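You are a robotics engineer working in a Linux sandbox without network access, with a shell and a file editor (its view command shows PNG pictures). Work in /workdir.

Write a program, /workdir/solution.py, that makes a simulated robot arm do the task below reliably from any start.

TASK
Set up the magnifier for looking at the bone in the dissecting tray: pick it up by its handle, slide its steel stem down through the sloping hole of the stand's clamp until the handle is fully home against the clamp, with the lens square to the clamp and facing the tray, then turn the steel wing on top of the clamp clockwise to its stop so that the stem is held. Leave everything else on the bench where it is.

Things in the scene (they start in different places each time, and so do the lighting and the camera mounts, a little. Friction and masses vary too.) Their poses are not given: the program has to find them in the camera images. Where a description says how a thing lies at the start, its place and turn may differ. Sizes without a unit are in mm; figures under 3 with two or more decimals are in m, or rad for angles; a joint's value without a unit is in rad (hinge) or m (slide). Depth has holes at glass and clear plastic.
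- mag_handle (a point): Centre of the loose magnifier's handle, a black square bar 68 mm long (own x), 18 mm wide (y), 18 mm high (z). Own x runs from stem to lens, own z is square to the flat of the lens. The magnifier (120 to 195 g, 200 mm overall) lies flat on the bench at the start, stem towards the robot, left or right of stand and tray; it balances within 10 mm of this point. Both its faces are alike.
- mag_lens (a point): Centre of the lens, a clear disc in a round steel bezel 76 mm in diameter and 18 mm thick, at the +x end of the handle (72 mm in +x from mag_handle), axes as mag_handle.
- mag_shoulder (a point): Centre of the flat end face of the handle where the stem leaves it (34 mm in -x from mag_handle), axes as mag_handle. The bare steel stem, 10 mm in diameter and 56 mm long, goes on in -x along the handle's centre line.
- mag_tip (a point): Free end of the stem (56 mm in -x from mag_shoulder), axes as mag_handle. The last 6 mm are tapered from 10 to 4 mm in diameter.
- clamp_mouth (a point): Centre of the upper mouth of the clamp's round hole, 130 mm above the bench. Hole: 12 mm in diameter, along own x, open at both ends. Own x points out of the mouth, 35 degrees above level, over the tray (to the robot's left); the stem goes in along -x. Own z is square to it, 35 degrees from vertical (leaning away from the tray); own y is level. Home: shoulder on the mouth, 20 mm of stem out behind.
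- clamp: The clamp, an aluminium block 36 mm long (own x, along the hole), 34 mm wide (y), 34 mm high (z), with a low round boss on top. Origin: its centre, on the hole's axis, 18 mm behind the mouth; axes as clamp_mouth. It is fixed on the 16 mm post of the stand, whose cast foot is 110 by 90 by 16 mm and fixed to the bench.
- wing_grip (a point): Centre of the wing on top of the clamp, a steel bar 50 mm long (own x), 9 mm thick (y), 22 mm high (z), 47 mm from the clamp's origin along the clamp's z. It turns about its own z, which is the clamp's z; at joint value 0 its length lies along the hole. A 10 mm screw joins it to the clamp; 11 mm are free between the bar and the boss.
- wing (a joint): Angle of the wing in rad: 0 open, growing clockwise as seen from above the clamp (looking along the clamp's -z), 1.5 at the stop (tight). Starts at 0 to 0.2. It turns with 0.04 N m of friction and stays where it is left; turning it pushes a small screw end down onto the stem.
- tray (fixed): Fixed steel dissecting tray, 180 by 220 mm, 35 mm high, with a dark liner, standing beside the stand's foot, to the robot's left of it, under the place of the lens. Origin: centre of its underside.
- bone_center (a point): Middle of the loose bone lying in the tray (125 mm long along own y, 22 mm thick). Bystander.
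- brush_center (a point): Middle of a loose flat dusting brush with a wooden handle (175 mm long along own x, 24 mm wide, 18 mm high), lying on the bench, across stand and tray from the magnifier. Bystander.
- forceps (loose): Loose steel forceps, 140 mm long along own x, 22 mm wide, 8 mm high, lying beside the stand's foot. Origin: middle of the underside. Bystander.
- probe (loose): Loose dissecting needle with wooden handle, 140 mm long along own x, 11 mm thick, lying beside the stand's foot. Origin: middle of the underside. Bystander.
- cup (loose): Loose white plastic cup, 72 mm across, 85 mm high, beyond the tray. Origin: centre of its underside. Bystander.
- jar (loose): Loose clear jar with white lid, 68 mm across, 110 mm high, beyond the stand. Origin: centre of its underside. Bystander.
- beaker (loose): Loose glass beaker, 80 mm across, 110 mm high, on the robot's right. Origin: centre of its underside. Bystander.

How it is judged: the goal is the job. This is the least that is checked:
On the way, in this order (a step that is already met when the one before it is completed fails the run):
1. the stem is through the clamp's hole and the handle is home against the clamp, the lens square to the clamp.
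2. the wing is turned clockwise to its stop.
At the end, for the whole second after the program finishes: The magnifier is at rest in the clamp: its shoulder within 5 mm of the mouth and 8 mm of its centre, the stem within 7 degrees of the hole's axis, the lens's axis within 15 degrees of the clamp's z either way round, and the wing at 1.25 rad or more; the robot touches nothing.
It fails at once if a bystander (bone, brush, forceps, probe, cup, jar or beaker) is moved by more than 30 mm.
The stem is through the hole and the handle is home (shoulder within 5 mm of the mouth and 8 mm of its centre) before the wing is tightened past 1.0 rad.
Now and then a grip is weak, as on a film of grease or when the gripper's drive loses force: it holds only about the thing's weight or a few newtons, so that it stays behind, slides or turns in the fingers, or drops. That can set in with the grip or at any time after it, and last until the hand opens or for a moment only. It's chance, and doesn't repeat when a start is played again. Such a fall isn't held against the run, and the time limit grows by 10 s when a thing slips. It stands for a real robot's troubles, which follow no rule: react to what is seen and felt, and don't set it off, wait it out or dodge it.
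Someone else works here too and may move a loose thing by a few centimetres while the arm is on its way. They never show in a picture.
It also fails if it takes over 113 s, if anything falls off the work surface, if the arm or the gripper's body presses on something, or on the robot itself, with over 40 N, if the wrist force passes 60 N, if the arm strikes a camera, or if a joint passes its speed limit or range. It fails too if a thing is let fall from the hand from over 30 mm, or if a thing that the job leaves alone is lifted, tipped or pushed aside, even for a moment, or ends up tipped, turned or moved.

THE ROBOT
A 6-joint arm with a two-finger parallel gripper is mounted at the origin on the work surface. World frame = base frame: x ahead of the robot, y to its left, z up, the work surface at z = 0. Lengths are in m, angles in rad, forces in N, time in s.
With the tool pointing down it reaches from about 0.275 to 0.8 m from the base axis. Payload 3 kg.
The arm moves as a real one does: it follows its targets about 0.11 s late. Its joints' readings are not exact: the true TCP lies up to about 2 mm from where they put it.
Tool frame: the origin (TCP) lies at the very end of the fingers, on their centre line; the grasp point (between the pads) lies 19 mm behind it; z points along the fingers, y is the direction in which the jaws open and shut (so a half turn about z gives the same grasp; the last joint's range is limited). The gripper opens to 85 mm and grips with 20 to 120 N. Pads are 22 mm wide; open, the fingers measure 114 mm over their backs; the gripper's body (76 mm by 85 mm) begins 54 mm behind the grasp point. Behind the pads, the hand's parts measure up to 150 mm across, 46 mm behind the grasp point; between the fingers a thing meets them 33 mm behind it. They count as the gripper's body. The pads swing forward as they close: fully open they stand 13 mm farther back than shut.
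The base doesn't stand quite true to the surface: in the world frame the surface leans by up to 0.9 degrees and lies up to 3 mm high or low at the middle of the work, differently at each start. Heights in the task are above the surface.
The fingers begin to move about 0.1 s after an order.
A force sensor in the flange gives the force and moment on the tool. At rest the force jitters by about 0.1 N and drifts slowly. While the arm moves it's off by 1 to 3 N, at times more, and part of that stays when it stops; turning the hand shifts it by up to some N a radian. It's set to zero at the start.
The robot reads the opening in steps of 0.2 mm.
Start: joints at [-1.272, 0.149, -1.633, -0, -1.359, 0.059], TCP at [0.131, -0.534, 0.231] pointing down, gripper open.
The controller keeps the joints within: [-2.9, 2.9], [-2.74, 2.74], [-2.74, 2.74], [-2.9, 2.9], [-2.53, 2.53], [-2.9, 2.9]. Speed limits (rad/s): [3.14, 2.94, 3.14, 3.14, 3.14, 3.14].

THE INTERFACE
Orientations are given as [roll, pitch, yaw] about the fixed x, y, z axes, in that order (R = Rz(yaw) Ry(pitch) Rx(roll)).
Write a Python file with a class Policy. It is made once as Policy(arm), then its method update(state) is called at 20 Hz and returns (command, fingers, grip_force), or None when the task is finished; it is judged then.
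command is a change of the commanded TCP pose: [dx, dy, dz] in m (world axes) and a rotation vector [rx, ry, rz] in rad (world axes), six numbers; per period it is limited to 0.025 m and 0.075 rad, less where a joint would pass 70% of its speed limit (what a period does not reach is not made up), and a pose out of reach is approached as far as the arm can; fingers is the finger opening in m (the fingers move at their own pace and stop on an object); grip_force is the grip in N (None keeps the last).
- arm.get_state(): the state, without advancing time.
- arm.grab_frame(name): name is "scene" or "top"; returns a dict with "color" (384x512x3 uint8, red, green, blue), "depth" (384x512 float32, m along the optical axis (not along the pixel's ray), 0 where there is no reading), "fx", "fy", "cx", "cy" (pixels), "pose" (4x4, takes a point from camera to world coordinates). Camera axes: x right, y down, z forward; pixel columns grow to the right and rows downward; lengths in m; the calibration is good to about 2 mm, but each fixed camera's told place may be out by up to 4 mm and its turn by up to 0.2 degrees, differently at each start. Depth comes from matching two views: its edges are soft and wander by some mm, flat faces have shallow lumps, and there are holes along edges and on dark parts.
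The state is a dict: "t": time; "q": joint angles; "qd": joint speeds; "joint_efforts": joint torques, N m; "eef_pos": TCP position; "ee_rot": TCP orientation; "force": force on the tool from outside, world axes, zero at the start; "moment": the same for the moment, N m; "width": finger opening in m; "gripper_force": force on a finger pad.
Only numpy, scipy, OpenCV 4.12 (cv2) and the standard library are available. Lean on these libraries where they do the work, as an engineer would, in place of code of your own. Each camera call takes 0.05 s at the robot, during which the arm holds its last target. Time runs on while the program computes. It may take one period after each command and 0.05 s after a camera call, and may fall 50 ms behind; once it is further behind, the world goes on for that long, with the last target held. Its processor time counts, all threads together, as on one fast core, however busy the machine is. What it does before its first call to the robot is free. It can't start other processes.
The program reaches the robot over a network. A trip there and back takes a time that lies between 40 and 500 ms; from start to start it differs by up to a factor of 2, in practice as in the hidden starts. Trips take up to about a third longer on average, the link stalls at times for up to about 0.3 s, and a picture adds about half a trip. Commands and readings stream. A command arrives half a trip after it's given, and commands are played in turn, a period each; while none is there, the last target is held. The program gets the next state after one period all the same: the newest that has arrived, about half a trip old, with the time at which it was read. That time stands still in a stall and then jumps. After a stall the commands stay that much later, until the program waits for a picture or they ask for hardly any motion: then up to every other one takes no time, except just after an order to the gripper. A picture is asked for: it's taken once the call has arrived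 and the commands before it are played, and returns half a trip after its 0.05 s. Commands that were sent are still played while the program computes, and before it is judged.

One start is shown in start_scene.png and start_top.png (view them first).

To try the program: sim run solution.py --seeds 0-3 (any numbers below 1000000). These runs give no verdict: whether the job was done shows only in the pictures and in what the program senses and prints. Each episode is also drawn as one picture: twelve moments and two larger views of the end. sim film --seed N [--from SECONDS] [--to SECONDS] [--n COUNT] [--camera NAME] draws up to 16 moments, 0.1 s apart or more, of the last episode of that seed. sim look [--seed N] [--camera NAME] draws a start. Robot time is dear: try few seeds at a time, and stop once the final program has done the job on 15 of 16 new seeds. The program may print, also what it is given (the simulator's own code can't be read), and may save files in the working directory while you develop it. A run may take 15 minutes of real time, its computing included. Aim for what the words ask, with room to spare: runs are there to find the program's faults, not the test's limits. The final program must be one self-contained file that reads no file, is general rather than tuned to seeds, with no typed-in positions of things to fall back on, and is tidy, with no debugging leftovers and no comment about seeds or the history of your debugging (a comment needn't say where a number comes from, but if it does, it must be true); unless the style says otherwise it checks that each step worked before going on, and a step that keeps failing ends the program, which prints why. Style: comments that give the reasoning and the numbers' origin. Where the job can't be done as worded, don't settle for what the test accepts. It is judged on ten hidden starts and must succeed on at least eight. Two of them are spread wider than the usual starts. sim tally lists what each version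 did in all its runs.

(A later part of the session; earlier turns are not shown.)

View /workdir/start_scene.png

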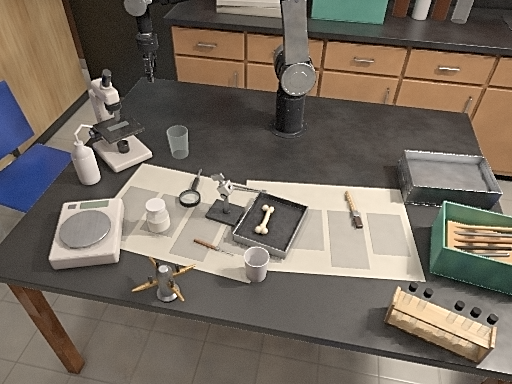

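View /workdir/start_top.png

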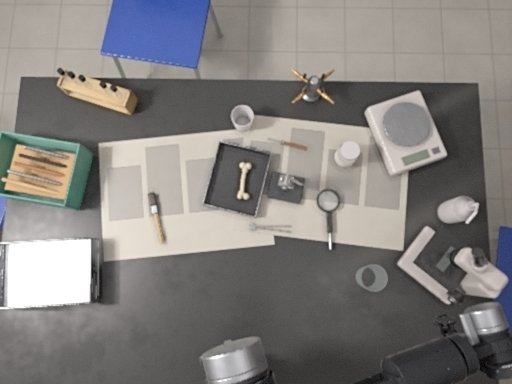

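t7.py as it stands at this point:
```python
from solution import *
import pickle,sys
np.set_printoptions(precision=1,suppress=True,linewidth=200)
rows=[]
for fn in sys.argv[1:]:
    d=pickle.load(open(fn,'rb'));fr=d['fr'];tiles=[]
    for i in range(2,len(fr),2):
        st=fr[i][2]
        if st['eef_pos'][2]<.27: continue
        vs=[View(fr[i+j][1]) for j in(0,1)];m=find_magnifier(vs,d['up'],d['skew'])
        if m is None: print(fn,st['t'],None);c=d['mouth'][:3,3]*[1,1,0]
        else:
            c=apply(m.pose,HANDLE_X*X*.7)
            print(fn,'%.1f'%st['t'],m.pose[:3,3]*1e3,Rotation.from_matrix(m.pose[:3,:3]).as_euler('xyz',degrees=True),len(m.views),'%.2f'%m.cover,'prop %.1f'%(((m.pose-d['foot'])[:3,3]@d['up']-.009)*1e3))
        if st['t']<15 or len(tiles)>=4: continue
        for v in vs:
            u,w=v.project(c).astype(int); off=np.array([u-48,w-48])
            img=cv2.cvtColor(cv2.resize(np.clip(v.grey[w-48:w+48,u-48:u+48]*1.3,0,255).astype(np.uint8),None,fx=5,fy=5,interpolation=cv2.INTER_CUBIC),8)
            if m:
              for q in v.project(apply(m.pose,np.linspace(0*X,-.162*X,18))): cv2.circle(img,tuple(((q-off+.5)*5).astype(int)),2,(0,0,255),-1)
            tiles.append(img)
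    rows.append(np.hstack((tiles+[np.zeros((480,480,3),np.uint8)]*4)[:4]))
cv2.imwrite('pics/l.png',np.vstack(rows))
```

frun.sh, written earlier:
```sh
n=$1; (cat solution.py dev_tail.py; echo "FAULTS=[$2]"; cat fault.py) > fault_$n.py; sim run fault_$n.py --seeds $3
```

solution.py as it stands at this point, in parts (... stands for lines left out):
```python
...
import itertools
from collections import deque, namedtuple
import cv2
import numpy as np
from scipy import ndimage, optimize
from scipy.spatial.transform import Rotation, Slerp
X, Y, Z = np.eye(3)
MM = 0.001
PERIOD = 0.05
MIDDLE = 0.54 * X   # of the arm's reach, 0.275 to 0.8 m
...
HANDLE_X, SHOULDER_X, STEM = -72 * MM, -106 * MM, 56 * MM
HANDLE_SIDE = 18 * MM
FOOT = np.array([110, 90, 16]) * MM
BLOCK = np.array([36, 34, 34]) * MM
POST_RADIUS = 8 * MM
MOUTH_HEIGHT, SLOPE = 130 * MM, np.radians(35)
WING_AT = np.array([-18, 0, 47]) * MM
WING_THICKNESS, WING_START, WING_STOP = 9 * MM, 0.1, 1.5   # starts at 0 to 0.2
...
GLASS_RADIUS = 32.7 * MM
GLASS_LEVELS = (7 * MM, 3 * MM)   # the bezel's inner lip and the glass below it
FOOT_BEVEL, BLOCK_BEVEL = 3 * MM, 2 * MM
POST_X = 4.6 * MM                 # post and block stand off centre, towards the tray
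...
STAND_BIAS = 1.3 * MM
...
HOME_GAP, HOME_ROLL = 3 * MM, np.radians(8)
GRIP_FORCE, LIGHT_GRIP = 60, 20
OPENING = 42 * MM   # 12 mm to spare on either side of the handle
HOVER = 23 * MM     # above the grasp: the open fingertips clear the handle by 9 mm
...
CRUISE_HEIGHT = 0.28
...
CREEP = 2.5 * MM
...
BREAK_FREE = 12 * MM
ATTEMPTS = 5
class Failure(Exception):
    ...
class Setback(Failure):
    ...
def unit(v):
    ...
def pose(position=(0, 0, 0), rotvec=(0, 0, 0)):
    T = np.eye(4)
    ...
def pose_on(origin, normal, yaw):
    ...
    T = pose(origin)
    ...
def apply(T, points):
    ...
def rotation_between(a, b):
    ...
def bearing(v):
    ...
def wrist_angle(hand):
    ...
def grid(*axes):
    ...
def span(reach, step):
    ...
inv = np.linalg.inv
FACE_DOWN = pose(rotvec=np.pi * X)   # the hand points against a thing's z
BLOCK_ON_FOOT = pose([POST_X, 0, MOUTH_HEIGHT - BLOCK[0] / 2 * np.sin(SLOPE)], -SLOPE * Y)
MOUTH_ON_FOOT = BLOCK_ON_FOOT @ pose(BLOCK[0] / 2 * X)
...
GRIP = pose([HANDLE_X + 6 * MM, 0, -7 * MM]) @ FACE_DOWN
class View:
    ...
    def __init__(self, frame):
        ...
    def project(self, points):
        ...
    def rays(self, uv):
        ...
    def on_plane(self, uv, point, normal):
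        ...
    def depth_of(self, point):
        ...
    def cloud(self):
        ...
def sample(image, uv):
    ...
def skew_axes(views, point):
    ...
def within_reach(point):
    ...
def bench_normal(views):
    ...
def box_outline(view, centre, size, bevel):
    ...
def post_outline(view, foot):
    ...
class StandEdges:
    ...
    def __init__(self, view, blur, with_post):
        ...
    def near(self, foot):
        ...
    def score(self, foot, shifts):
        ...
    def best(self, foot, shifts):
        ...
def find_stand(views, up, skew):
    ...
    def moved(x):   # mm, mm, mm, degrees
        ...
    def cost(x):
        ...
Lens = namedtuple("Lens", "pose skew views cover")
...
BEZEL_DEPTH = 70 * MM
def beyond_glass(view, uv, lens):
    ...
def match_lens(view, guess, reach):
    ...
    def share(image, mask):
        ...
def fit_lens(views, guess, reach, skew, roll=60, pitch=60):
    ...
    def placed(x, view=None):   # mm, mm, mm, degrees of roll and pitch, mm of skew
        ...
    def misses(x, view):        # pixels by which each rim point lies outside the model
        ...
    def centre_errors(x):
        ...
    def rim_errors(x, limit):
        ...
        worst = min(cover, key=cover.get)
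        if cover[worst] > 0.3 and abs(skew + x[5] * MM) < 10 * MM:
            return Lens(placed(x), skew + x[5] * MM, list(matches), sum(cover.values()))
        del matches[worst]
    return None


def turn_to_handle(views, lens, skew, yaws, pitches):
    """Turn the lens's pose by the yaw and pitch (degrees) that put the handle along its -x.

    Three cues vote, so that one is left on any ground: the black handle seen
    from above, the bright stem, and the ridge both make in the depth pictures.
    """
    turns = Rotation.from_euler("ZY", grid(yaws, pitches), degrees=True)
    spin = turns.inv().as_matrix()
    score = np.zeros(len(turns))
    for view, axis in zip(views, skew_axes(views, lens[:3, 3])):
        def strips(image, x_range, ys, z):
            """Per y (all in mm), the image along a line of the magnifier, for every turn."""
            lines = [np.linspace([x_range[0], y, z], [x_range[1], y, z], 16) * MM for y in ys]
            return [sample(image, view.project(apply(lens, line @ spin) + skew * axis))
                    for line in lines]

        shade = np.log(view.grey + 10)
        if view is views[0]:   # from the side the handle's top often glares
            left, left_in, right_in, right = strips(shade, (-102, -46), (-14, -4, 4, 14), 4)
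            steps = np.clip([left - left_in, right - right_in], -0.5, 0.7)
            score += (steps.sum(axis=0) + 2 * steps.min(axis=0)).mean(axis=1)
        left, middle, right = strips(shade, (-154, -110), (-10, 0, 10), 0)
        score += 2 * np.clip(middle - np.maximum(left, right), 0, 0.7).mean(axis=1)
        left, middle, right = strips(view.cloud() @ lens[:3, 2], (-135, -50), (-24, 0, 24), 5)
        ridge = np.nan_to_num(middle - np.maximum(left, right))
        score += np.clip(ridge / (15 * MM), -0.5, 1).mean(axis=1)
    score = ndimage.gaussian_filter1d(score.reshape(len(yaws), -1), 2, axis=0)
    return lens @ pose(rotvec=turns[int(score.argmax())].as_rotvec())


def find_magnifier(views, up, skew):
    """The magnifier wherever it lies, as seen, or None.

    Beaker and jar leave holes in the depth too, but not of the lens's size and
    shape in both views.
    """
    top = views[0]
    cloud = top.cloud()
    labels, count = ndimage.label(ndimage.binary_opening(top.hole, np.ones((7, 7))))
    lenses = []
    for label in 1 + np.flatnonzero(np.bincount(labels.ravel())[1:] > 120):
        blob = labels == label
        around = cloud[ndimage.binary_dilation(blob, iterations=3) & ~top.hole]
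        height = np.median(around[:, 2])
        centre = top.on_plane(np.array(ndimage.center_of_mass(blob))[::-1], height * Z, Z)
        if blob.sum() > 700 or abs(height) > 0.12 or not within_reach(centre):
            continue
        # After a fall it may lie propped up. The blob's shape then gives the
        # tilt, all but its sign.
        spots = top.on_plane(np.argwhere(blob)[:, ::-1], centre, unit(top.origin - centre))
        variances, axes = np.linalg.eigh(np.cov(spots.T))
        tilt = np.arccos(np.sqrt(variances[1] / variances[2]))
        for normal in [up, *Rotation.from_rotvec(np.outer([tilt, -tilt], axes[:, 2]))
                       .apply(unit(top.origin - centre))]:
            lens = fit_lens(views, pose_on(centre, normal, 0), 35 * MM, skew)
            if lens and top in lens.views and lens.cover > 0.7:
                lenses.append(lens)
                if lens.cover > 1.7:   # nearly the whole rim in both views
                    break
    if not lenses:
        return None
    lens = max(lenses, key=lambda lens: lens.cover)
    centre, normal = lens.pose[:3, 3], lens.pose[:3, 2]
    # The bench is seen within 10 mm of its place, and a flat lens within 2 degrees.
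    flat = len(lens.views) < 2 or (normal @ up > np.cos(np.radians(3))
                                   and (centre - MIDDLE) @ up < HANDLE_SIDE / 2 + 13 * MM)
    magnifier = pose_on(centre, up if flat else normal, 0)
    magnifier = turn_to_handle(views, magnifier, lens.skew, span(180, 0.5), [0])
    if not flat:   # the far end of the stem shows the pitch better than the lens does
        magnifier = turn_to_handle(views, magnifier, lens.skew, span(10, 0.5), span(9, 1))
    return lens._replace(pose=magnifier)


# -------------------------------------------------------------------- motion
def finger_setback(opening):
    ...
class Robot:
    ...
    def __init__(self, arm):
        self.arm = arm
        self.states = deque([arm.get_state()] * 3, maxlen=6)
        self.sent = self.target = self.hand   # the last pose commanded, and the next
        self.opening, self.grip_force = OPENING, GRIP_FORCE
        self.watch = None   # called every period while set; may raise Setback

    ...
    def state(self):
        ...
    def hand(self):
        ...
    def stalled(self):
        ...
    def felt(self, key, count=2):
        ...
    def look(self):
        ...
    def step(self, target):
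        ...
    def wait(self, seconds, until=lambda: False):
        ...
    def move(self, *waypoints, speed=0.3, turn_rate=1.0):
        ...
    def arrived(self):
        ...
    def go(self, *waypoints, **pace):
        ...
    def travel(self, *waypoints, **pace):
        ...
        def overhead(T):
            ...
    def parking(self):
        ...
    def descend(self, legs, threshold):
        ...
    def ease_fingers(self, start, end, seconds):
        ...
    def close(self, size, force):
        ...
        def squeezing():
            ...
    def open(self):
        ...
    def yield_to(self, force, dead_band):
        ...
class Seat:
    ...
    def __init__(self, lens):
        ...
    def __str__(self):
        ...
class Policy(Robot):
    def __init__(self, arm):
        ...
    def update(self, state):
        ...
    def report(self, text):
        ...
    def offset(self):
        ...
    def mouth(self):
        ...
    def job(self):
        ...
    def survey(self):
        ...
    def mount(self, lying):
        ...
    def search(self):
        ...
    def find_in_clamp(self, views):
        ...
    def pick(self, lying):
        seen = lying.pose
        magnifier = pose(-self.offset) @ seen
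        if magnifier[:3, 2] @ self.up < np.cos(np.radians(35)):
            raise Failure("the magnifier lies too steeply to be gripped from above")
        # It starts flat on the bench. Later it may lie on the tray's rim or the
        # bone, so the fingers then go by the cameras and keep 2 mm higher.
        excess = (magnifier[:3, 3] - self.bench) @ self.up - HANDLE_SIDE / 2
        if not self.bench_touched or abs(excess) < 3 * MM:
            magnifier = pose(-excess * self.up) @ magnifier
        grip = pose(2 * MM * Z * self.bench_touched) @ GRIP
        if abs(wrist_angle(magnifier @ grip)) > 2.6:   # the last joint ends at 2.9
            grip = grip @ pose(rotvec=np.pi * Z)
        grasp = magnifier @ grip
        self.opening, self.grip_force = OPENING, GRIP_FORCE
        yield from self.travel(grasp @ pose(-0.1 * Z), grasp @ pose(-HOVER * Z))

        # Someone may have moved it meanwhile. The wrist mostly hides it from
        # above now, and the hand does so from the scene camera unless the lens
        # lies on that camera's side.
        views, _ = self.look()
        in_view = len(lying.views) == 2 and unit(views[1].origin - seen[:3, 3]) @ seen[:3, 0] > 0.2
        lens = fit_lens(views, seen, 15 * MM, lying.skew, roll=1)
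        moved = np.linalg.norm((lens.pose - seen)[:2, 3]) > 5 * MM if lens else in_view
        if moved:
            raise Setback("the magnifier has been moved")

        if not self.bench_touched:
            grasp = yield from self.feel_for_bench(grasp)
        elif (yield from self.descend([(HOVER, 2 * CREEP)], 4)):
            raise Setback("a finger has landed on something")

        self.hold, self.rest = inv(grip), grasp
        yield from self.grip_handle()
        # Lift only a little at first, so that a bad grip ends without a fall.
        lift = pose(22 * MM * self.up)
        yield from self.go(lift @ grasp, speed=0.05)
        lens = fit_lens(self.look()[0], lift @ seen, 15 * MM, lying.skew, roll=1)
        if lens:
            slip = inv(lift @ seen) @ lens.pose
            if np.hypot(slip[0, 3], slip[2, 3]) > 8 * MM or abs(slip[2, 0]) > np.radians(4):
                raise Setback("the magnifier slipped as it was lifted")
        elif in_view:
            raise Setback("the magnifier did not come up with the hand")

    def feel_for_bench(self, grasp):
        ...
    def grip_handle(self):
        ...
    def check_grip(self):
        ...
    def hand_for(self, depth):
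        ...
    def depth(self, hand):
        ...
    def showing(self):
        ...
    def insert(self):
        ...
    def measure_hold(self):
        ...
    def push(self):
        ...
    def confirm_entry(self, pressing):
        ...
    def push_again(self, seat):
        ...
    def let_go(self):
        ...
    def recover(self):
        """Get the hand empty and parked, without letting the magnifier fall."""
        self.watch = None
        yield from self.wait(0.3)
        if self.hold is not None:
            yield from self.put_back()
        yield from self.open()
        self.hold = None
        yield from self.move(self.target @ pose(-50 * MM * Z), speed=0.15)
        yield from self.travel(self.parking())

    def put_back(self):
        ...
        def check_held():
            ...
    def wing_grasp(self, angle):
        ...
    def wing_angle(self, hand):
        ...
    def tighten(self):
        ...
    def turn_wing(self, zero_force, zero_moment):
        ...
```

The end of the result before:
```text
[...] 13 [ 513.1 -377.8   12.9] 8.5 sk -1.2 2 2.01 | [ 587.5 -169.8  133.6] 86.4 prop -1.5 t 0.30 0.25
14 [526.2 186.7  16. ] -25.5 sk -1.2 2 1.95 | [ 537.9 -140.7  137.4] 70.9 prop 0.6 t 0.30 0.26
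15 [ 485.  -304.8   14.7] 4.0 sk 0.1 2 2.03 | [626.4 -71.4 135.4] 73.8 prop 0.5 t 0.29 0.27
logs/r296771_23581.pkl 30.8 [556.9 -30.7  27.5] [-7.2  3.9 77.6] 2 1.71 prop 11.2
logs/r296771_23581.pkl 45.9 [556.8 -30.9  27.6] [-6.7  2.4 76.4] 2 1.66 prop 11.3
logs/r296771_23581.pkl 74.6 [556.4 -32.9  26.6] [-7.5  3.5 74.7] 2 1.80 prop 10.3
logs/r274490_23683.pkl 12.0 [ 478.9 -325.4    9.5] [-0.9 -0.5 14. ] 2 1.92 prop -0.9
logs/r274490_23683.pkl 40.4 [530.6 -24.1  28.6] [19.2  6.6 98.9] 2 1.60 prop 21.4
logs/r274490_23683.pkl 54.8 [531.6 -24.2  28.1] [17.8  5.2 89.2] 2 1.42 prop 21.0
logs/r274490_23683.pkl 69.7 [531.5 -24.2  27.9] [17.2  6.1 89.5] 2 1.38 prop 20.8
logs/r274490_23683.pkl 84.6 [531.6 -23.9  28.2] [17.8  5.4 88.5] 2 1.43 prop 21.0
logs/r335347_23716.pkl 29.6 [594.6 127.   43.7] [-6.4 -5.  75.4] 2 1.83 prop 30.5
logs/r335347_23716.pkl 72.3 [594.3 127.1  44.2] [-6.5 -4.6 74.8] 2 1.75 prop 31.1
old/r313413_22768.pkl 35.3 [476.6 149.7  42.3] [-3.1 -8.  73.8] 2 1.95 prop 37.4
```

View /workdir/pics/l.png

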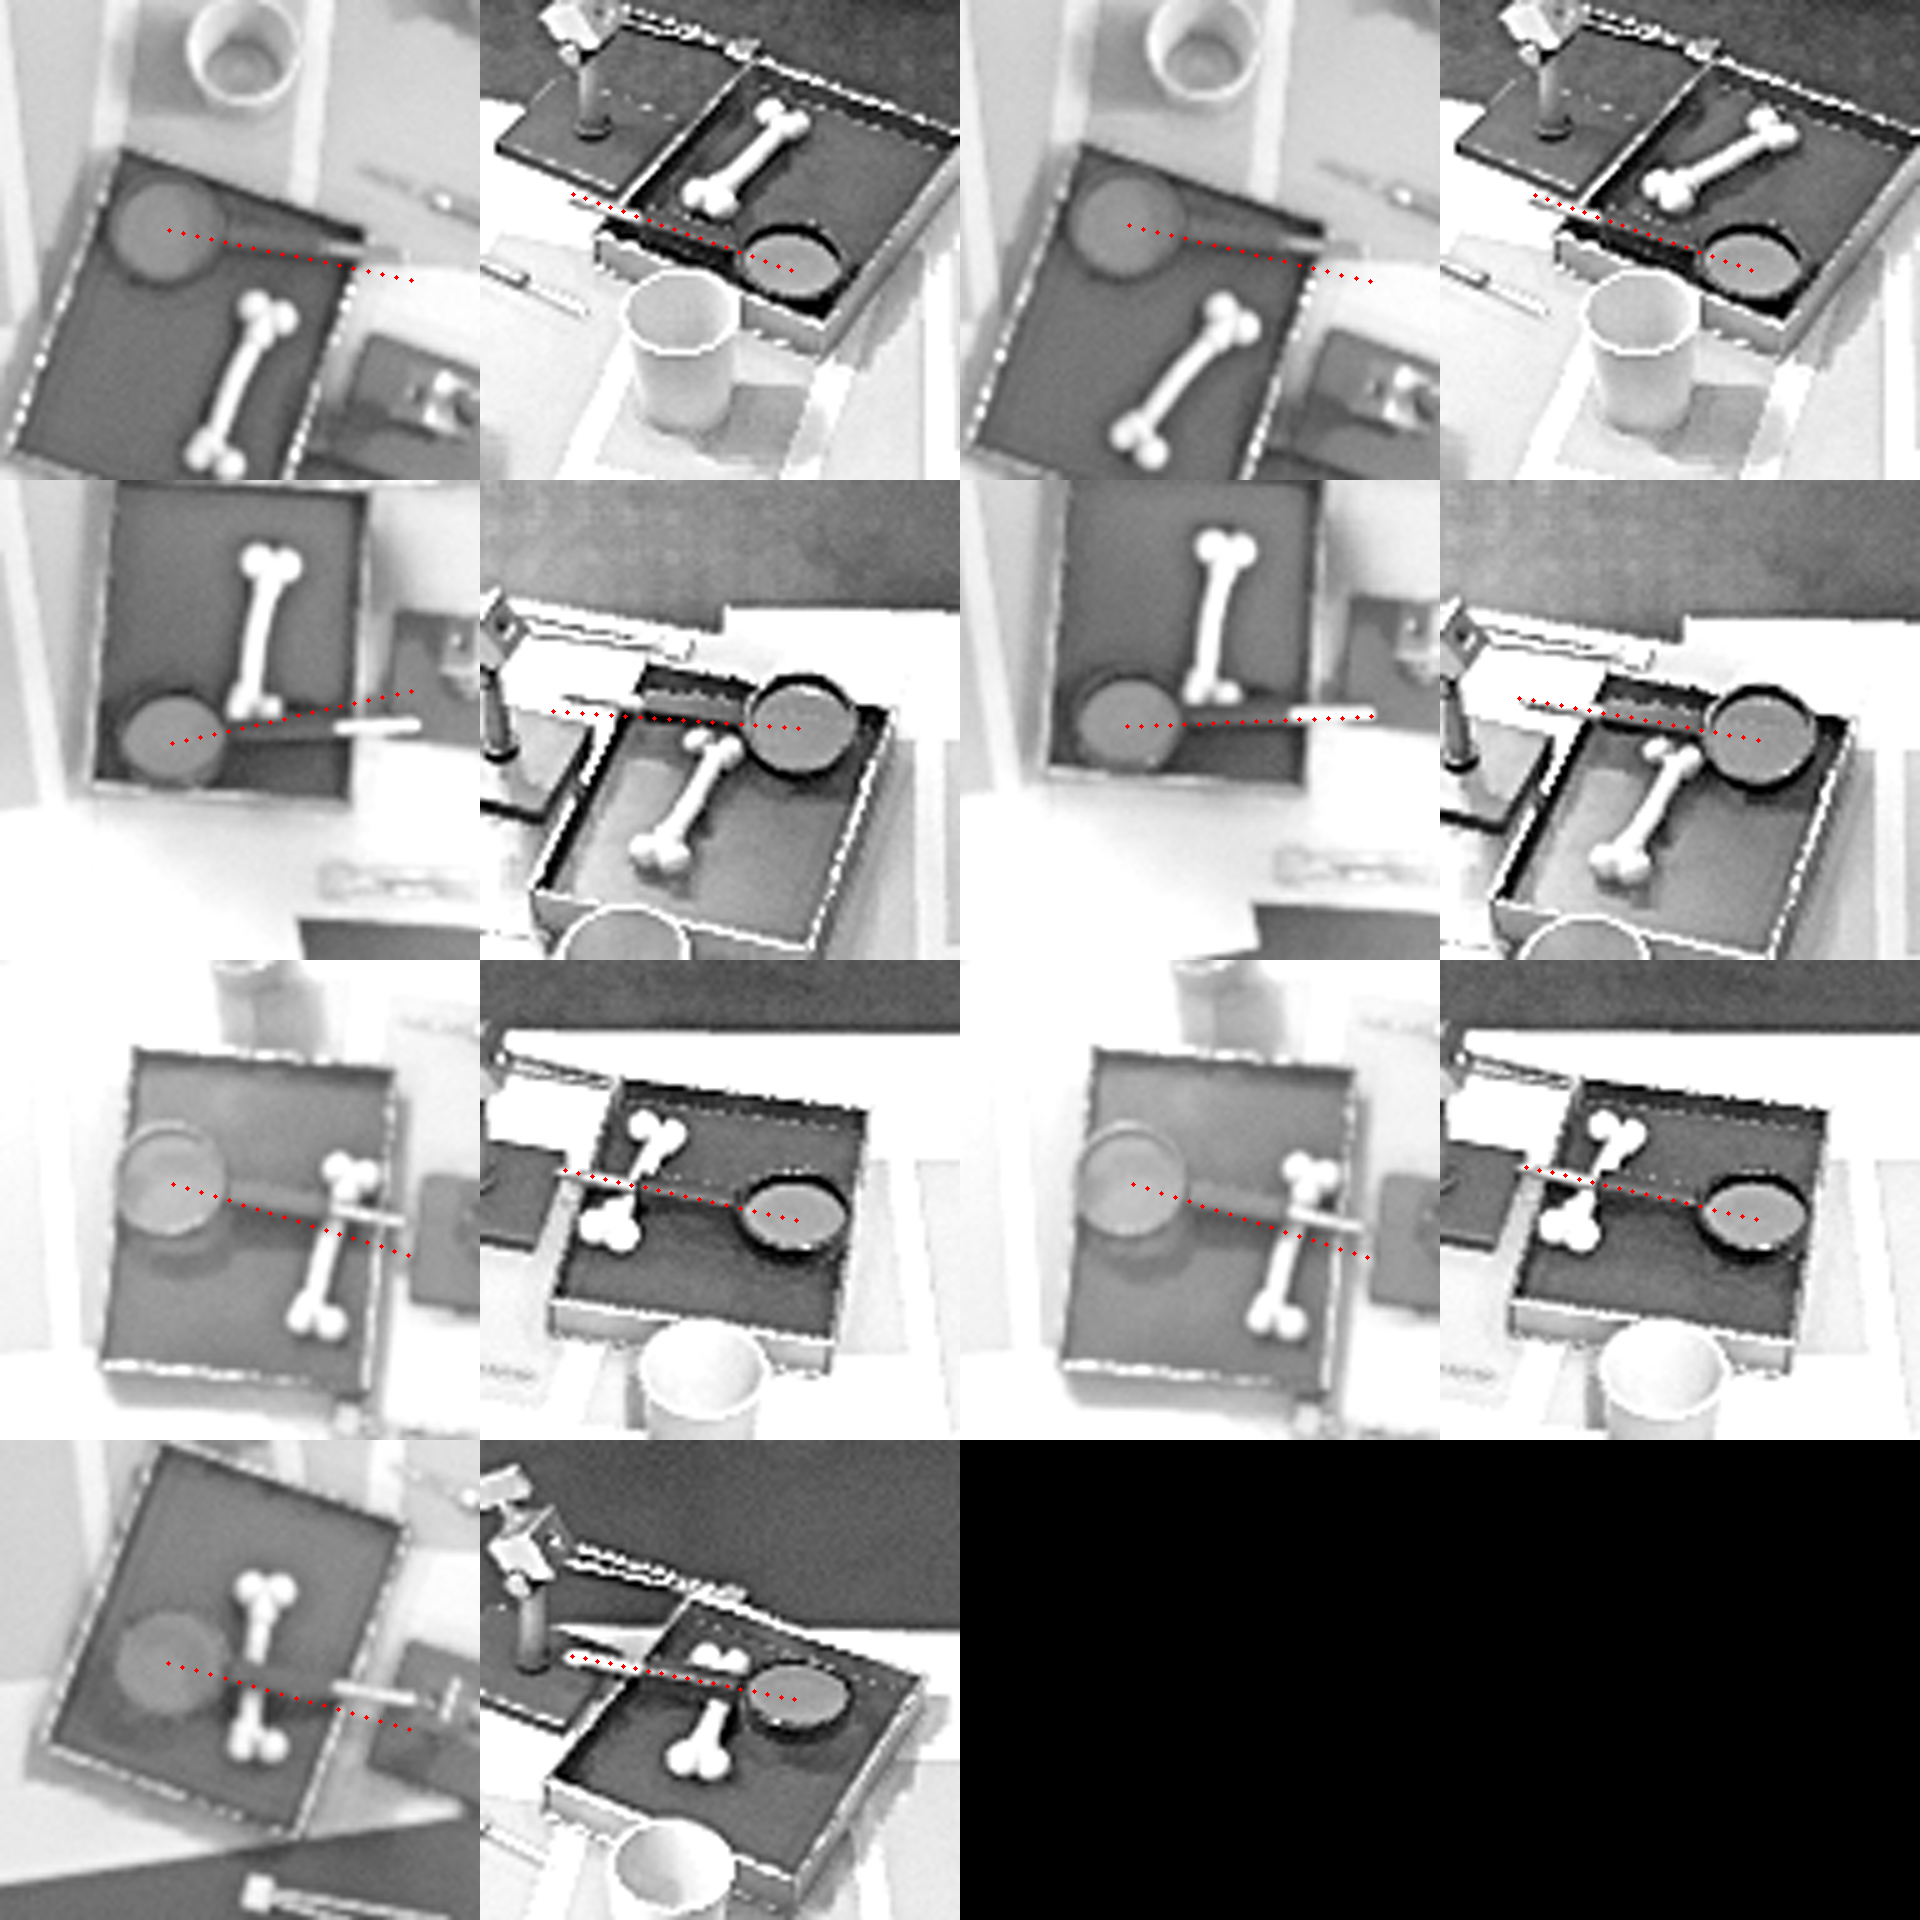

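```bash
cd /workdir; python3 - <<'E'
s=open('solution.py').read()
def rep(a,b):
    global s
    assert s.count(a)==1,(s.count(a),a)
    s=s.replace(a,b)
rep("def turn_to_handle(views, lens, skew, yaws, pitches):","def turn_to_handle(views, lens, skew, yaws, pitches, dark_handle=True):")
rep("        if view is views[0]:   # from","        if dark_handle and view is views[0]:   # from")
rep('''    if not flat:   # the far end of the stem shows the pitch better than the lens does
        magnifier = turn_to_handle(views, magnifier, lens.skew, span(10, 0.5), span(9, 1))
''','''    if not flat:
        # A propped-up handle is taken for its own shadow by some degrees. The
        # stem is not, and it shows the pitch better than the lens does.
        magnifier = turn_to_handle(views, magnifier, lens.skew, span(10, 0.5), span(7, 1),
                                   dark_handle=False)
''')
open('solution.py','w').write(s)
E
python3 t7.py logs/r296771* logs/r274490* logs/r335347* old/r313413_22768.pkl
```

View /workdir/pics/l.png

```text
logs/r296771_23581.pkl 30.8 [556.9 -30.7  27.5] [-6.7  9.5 82.5] 2 1.71 prop 11.2
logs/r296771_23581.pkl 45.9 [556.8 -30.9  27.6] [-6.   9.  82.3] 2 1.66 prop 11.3
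logs/r296771_23581.pkl 74.6 [556.4 -32.9  26.6] [-7.   9.2 80. ] 2 1.80 prop 10.3
logs/r274490_23683.pkl 12.0 [ 478.9 -325.4    9.5] [-0.9 -0.5 14. ] 2 1.92 prop -0.9
logs/r274490_23683.pkl 40.4 [530.6 -24.1  28.6] [19.   5.9 91.8] 2 1.60 prop 21.4
logs/r274490_23683.pkl 54.8 [531.6 -24.2  28.1] [17.8  5.8 90.4] 2 1.42 prop 21.0
logs/r274490_23683.pkl 69.7 [531.5 -24.2  27.9] [17.3  6.9 90.2] 2 1.38 prop 20.8
logs/r274490_23683.pkl 84.6 [531.6 -23.9  28.2] [17.8  6.2 89.3] 2 1.43 prop 21.0
logs/r335347_23716.pkl 29.6 [594.6 127.   43.7] [-6.5  1.8 82.2] 2 1.83 prop 30.5
logs/r335347_23716.pkl 72.3 [594.3 127.1  44.2] [-6.8  1.2 80.7] 2 1.75 prop 31.1
old/r313413_22768.pkl 35.3 [476.6 149.7  42.3] [-3.4 -2.6 80. ] 2 1.95 prop 37.4
```

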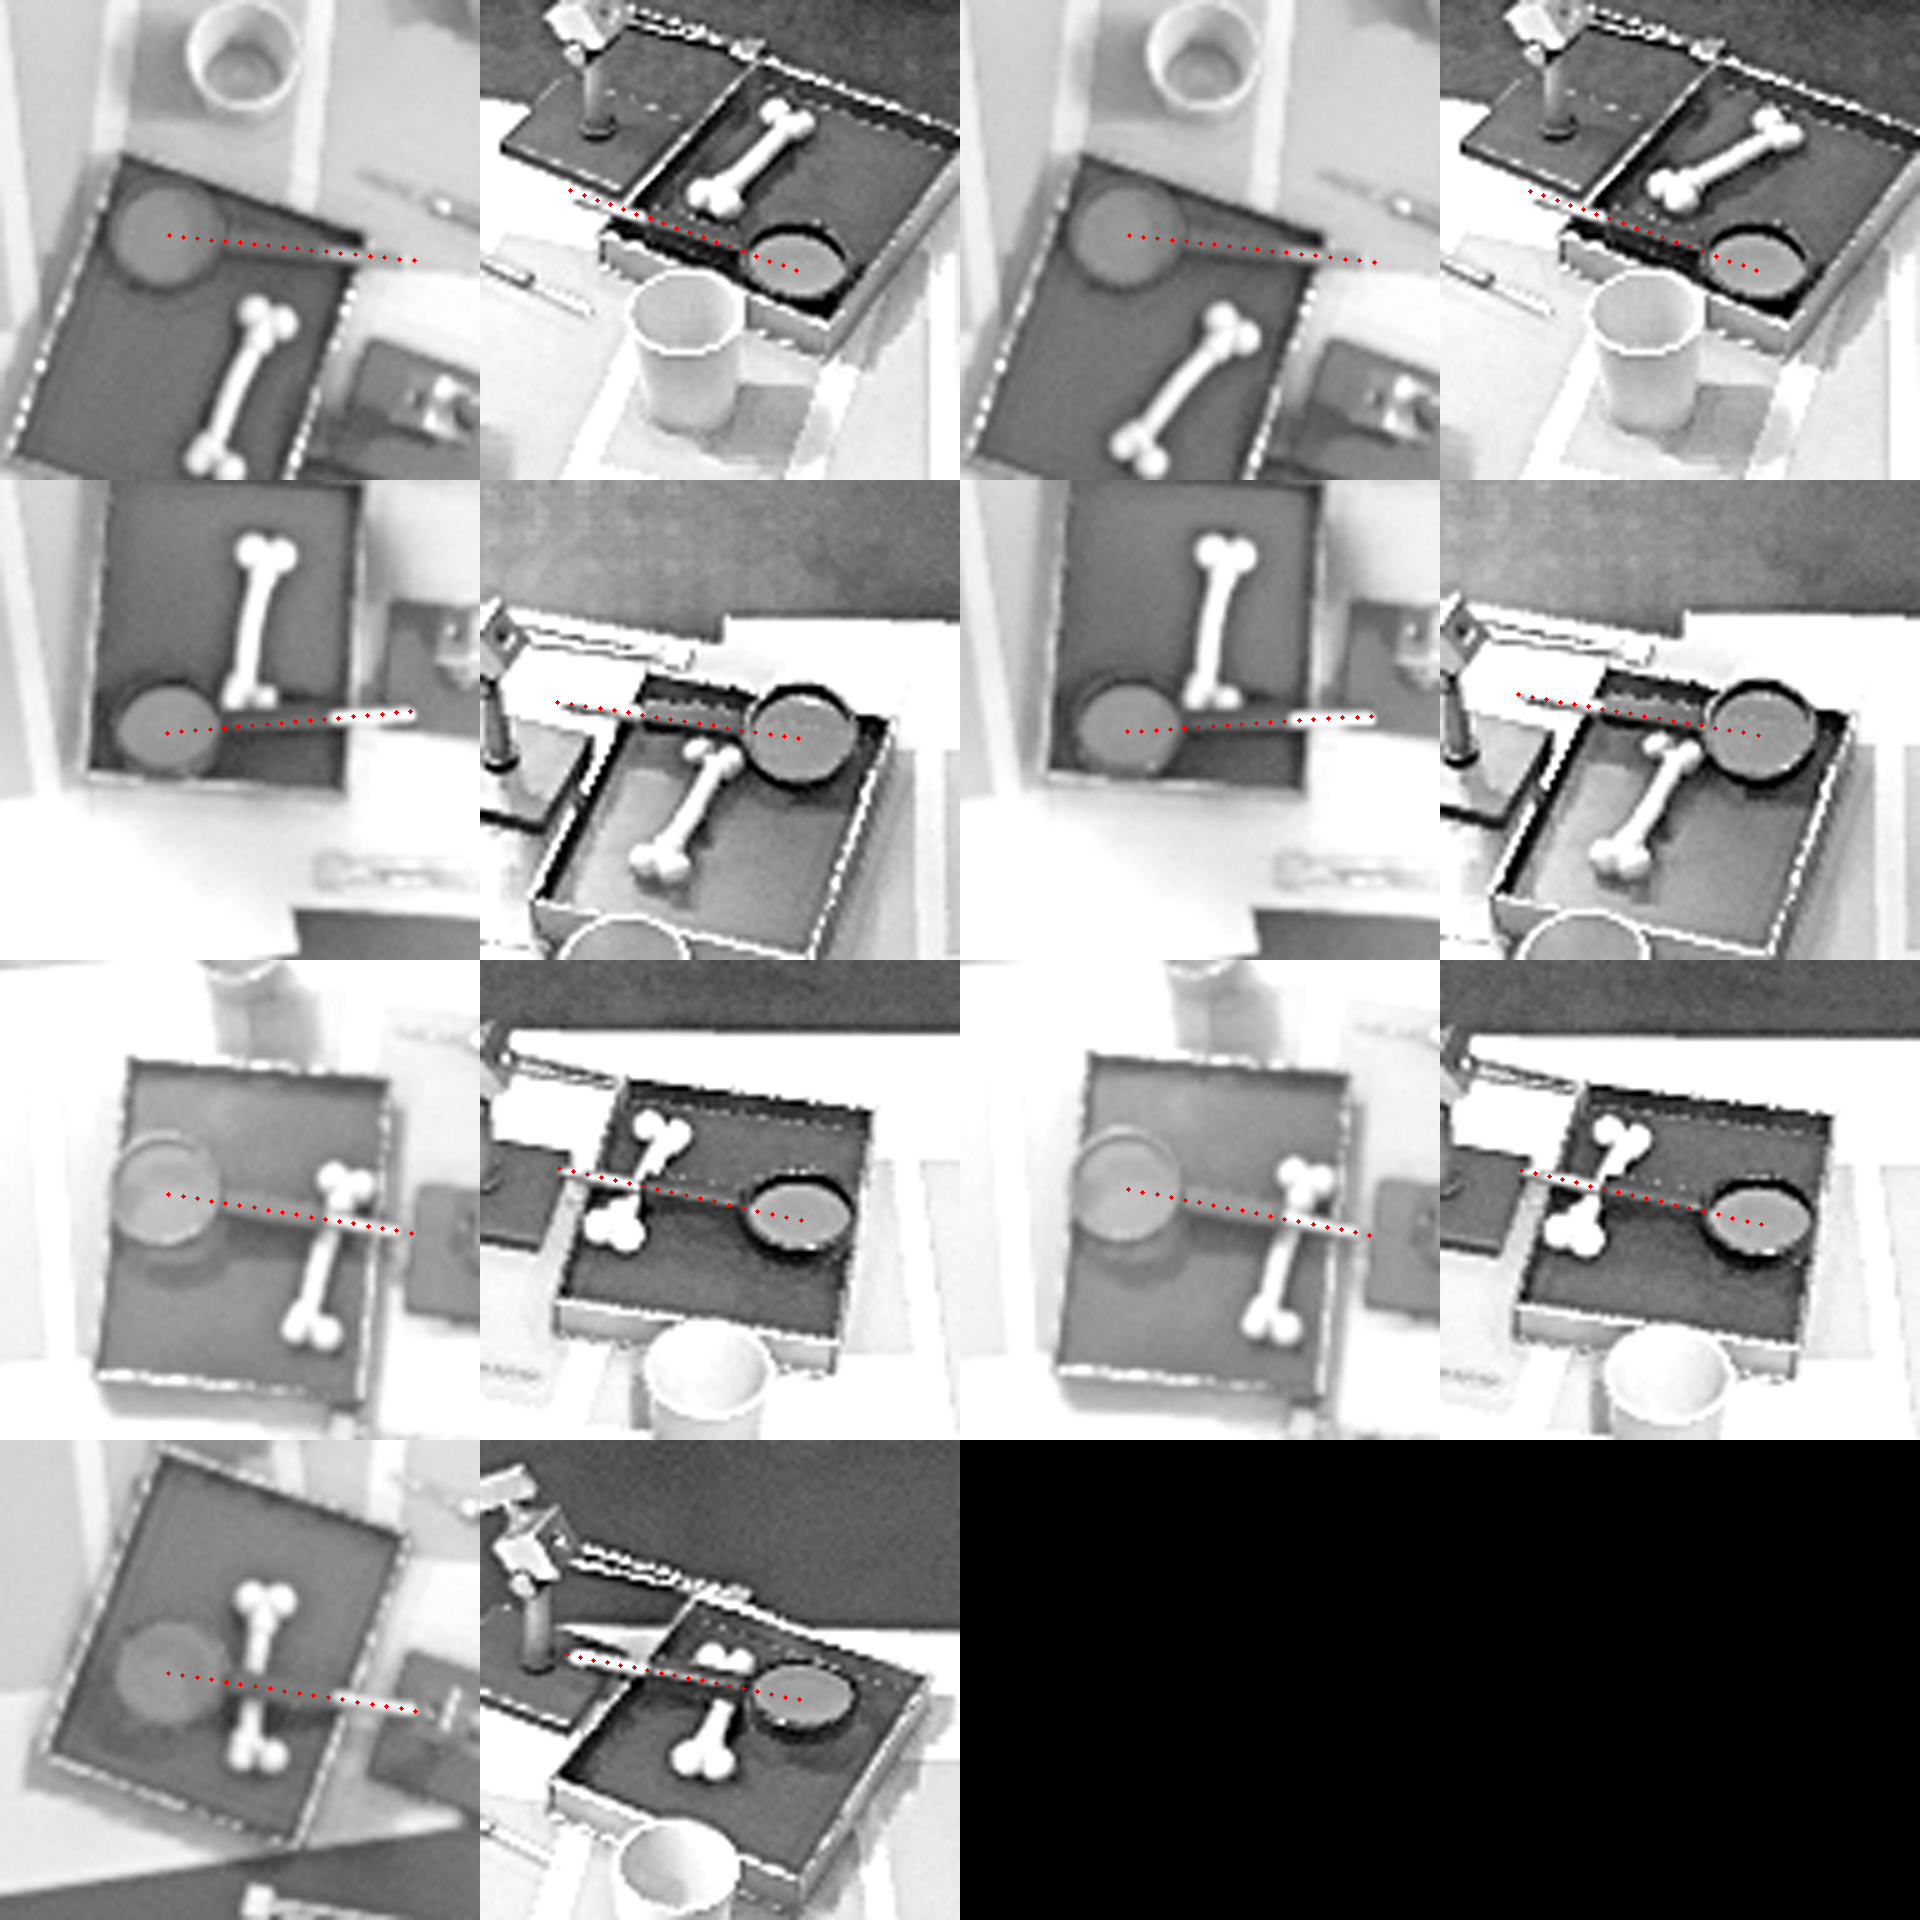

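```bash
cd /workdir; python3 - <<'E'
s=open('solution.py').read()
def rep(a,b):
    global s
    assert s.count(a)==1,(s.count(a),a)
    s=s.replace(a,b)
rep('''        # It starts flat on the bench. Later it may lie on the tray's rim or the
        # bone, so the fingers then go by the cameras and keep 2 mm higher.
        excess = (magnifier[:3, 3] - self.bench) @ self.up - HANDLE_SIDE / 2
        if not self.bench_touched or abs(excess) < 3 * MM:
            magnifier = pose(-excess * self.up) @ magnifier
''','''        # It starts flat on the bench. After a fall it may lie on the tray's rim
        # or the bone, so later picks do not feel their way: they go by the
        # cameras, keep 2 mm higher, and open less where there are things about.
        excess = (magnifier[:3, 3] - self.bench) @ self.up - HANDLE_SIDE / 2
        on_bench = not self.bench_touched or abs(excess) < 3 * MM
        if on_bench:
            magnifier = pose(-excess * self.up) @ magnifier
''')
rep('''        self.opening, self.grip_force = OPENING, GRIP_FORCE
        yield from self.travel(grasp @ pose(-0.1''','''        self.opening = OPENING if on_bench else OPENING - 10 * MM
        yield from self.travel(grasp @ pose(-0.1''')
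rep('''            raise Setback("the magnifier has been moved")
''','''            raise Setback("the magnifier has been moved")
        if lens:
            seen = lens.pose
''')
rep('''            yield from self.put_back()
        yield from self.open()
        self.hold = None
''','''            yield from self.put_back()
            yield from self.open()
            self.hold = None
''')
open('solution.py','w').write(s)
E
mv logs/* old/; sh frun.sh d "('loose',('push',4.0))" 17; sh frun.sh a "('drop',('carry',2.8))" 19,20,21
```

```text
seed 17: ran (100.24 s, 1.03 s of it while the program computed)
  peaks (forces smoothed over 0.04 s; joint_speed as a share of its limit): {'wrist_N': 24.75, 'joint_speed': 0.42}
  printed:
       hold slide [-6.6 -0.   1.3] droop 0.0 offset [-5.5  0.8 -6.9] skew 1.2 bench [572.3 185.6   3.9]
       FAULT loose ('push', 4.0) t=34.0
       push t=48.5 depth 63.1 False off-axis [-1.3  4.9] Fmin [-1.3 -2.6 -0.7] Fmax [7.3 0.2 5.2]
       seat lens [138.1  -2.5 -26.9] gap 33.7 roll 14.6 droop 10.0
       seat lens [138.3  -1.2 -26.5] gap 33.8 roll 13.8 droop 9.4
     54.6 s: not home yet: shoulder 33.8 mm from the mouth, lens 13.8 degrees from square
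       hold slide [-0.5  0.   1.5] droop -0.0 offset [-5.5  0.9 -7. ] skew 1.3 bench [572.3 185.6   3.9]
       push t=83.0 depth 54.4 True off-axis [-0.4 -0.3] Fmin [-0.7 -2.4 -4. ] Fmax [17.9  3.2  2.2]
       seat lens [106.8  -0.9  -7.6] gap 1.0 roll -1.4 droop 3.1
     97.6 s: the wing's stop was felt at 1.54 rad
       seat lens [107.5  -0.4  -3.9] gap 1.6 roll 0.4 droop 1.9
     98.7 s: done: shoulder 1.6 mm from the mouth, lens 0.4 degrees from square
    /workdir/logs/r289272_24082.pkl
seed 17 drawn, picture: /workdir/pics/film_49_17.png
1 run
seed 19: ran (37.53 s, 1.15 s of it while the program computed)
  peaks (forces smoothed over 0.04 s; joint_speed as a share of its limit): {'wrist_N': 21.22, 'joint_speed': 0.47}
  printed:
       FAULT drop ('carry', 2.8) t=24.1
     24.8 s: the grip is weak
     25.2 s: the hand is empty
     35.9 s: giving up: the magnifier is not to be seen
    /workdir/logs/r296771_24131.pkl
seed 20: ran (91.88 s, 1.32 s of it while the program computed)
  peaks (forces smoothed over 0.04 s; joint_speed as a share of its limit): {'wrist_N': 22.25, 'joint_speed': 0.26}; upsets: ['magnifier was moved 26 mm at 4.6 s']
  printed:
      7.4 s: the magnifier has been moved
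       FAULT drop ('carry', 2.8) t=33.7
     34.5 s: the grip is weak
     34.9 s: the hand is empty
       hold slide [ 1.4 -0.   2.9] droop -0.0 offset [ 0.3 -0.1 -2. ] skew -1.4 bench [ 415.  -341.6    2.8]
       push t=73.9 depth 57.5 True off-axis [0.1 1.8] Fmin [-1.3 -2.2 -0.5] Fmax [15.2  0.5  5.4]
       seat lens [105.9   1.   -7.8] gap -0.0 roll -1.3 droop 2.7
     89.0 s: the wing's stop was felt at 1.52 rad
       seat lens [105.6  -0.   -5.3] gap -0.4 roll -1.0 droop 1.6
     90.3 s: done: shoulder -0.4 mm from the mouth, lens -1.0 degrees from square
    /workdir/logs/r274490_24202.pkl
seed 21: stopped at 123.01 s: out of time (123.01 s, 2.34 s of it while the program computed)
  peaks (forces smoothed over 0.04 s; joint_speed as a share of its limit): {'wrist_N': 16.77, 'joint_speed': 0.58}
  printed:
       FAULT drop ('carry', 2.8) t=23.6
     24.3 s: the grip is weak
     24.7 s: the hand is empty
       hold slide [ 0. -0.  2.] droop -0.0 offset [0.  0.  3.7] skew 1.2 bench [505.8 357.9   0.2]
     49.7 s: the lens is not where the hand should hold it
       hold slide [ 0. -0.  2.] droop -0.0 offset [ 4.2 -0.3  3.5] skew 1.0 bench [505.8 357.9   0.2]
     84.4 s: the magnifier has shifted in the fingers
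    /workdir/logs/r335347_24223.pkl
    112.8 s: the grip is weak
seed 19 drawn, picture: /workdir/pics/film_52_19.png
seed 20 drawn, picture: /workdir/pics/film_52_20.png
seed 21 drawn, picture: /workdir/pics/film_52_21.png
3 run
```

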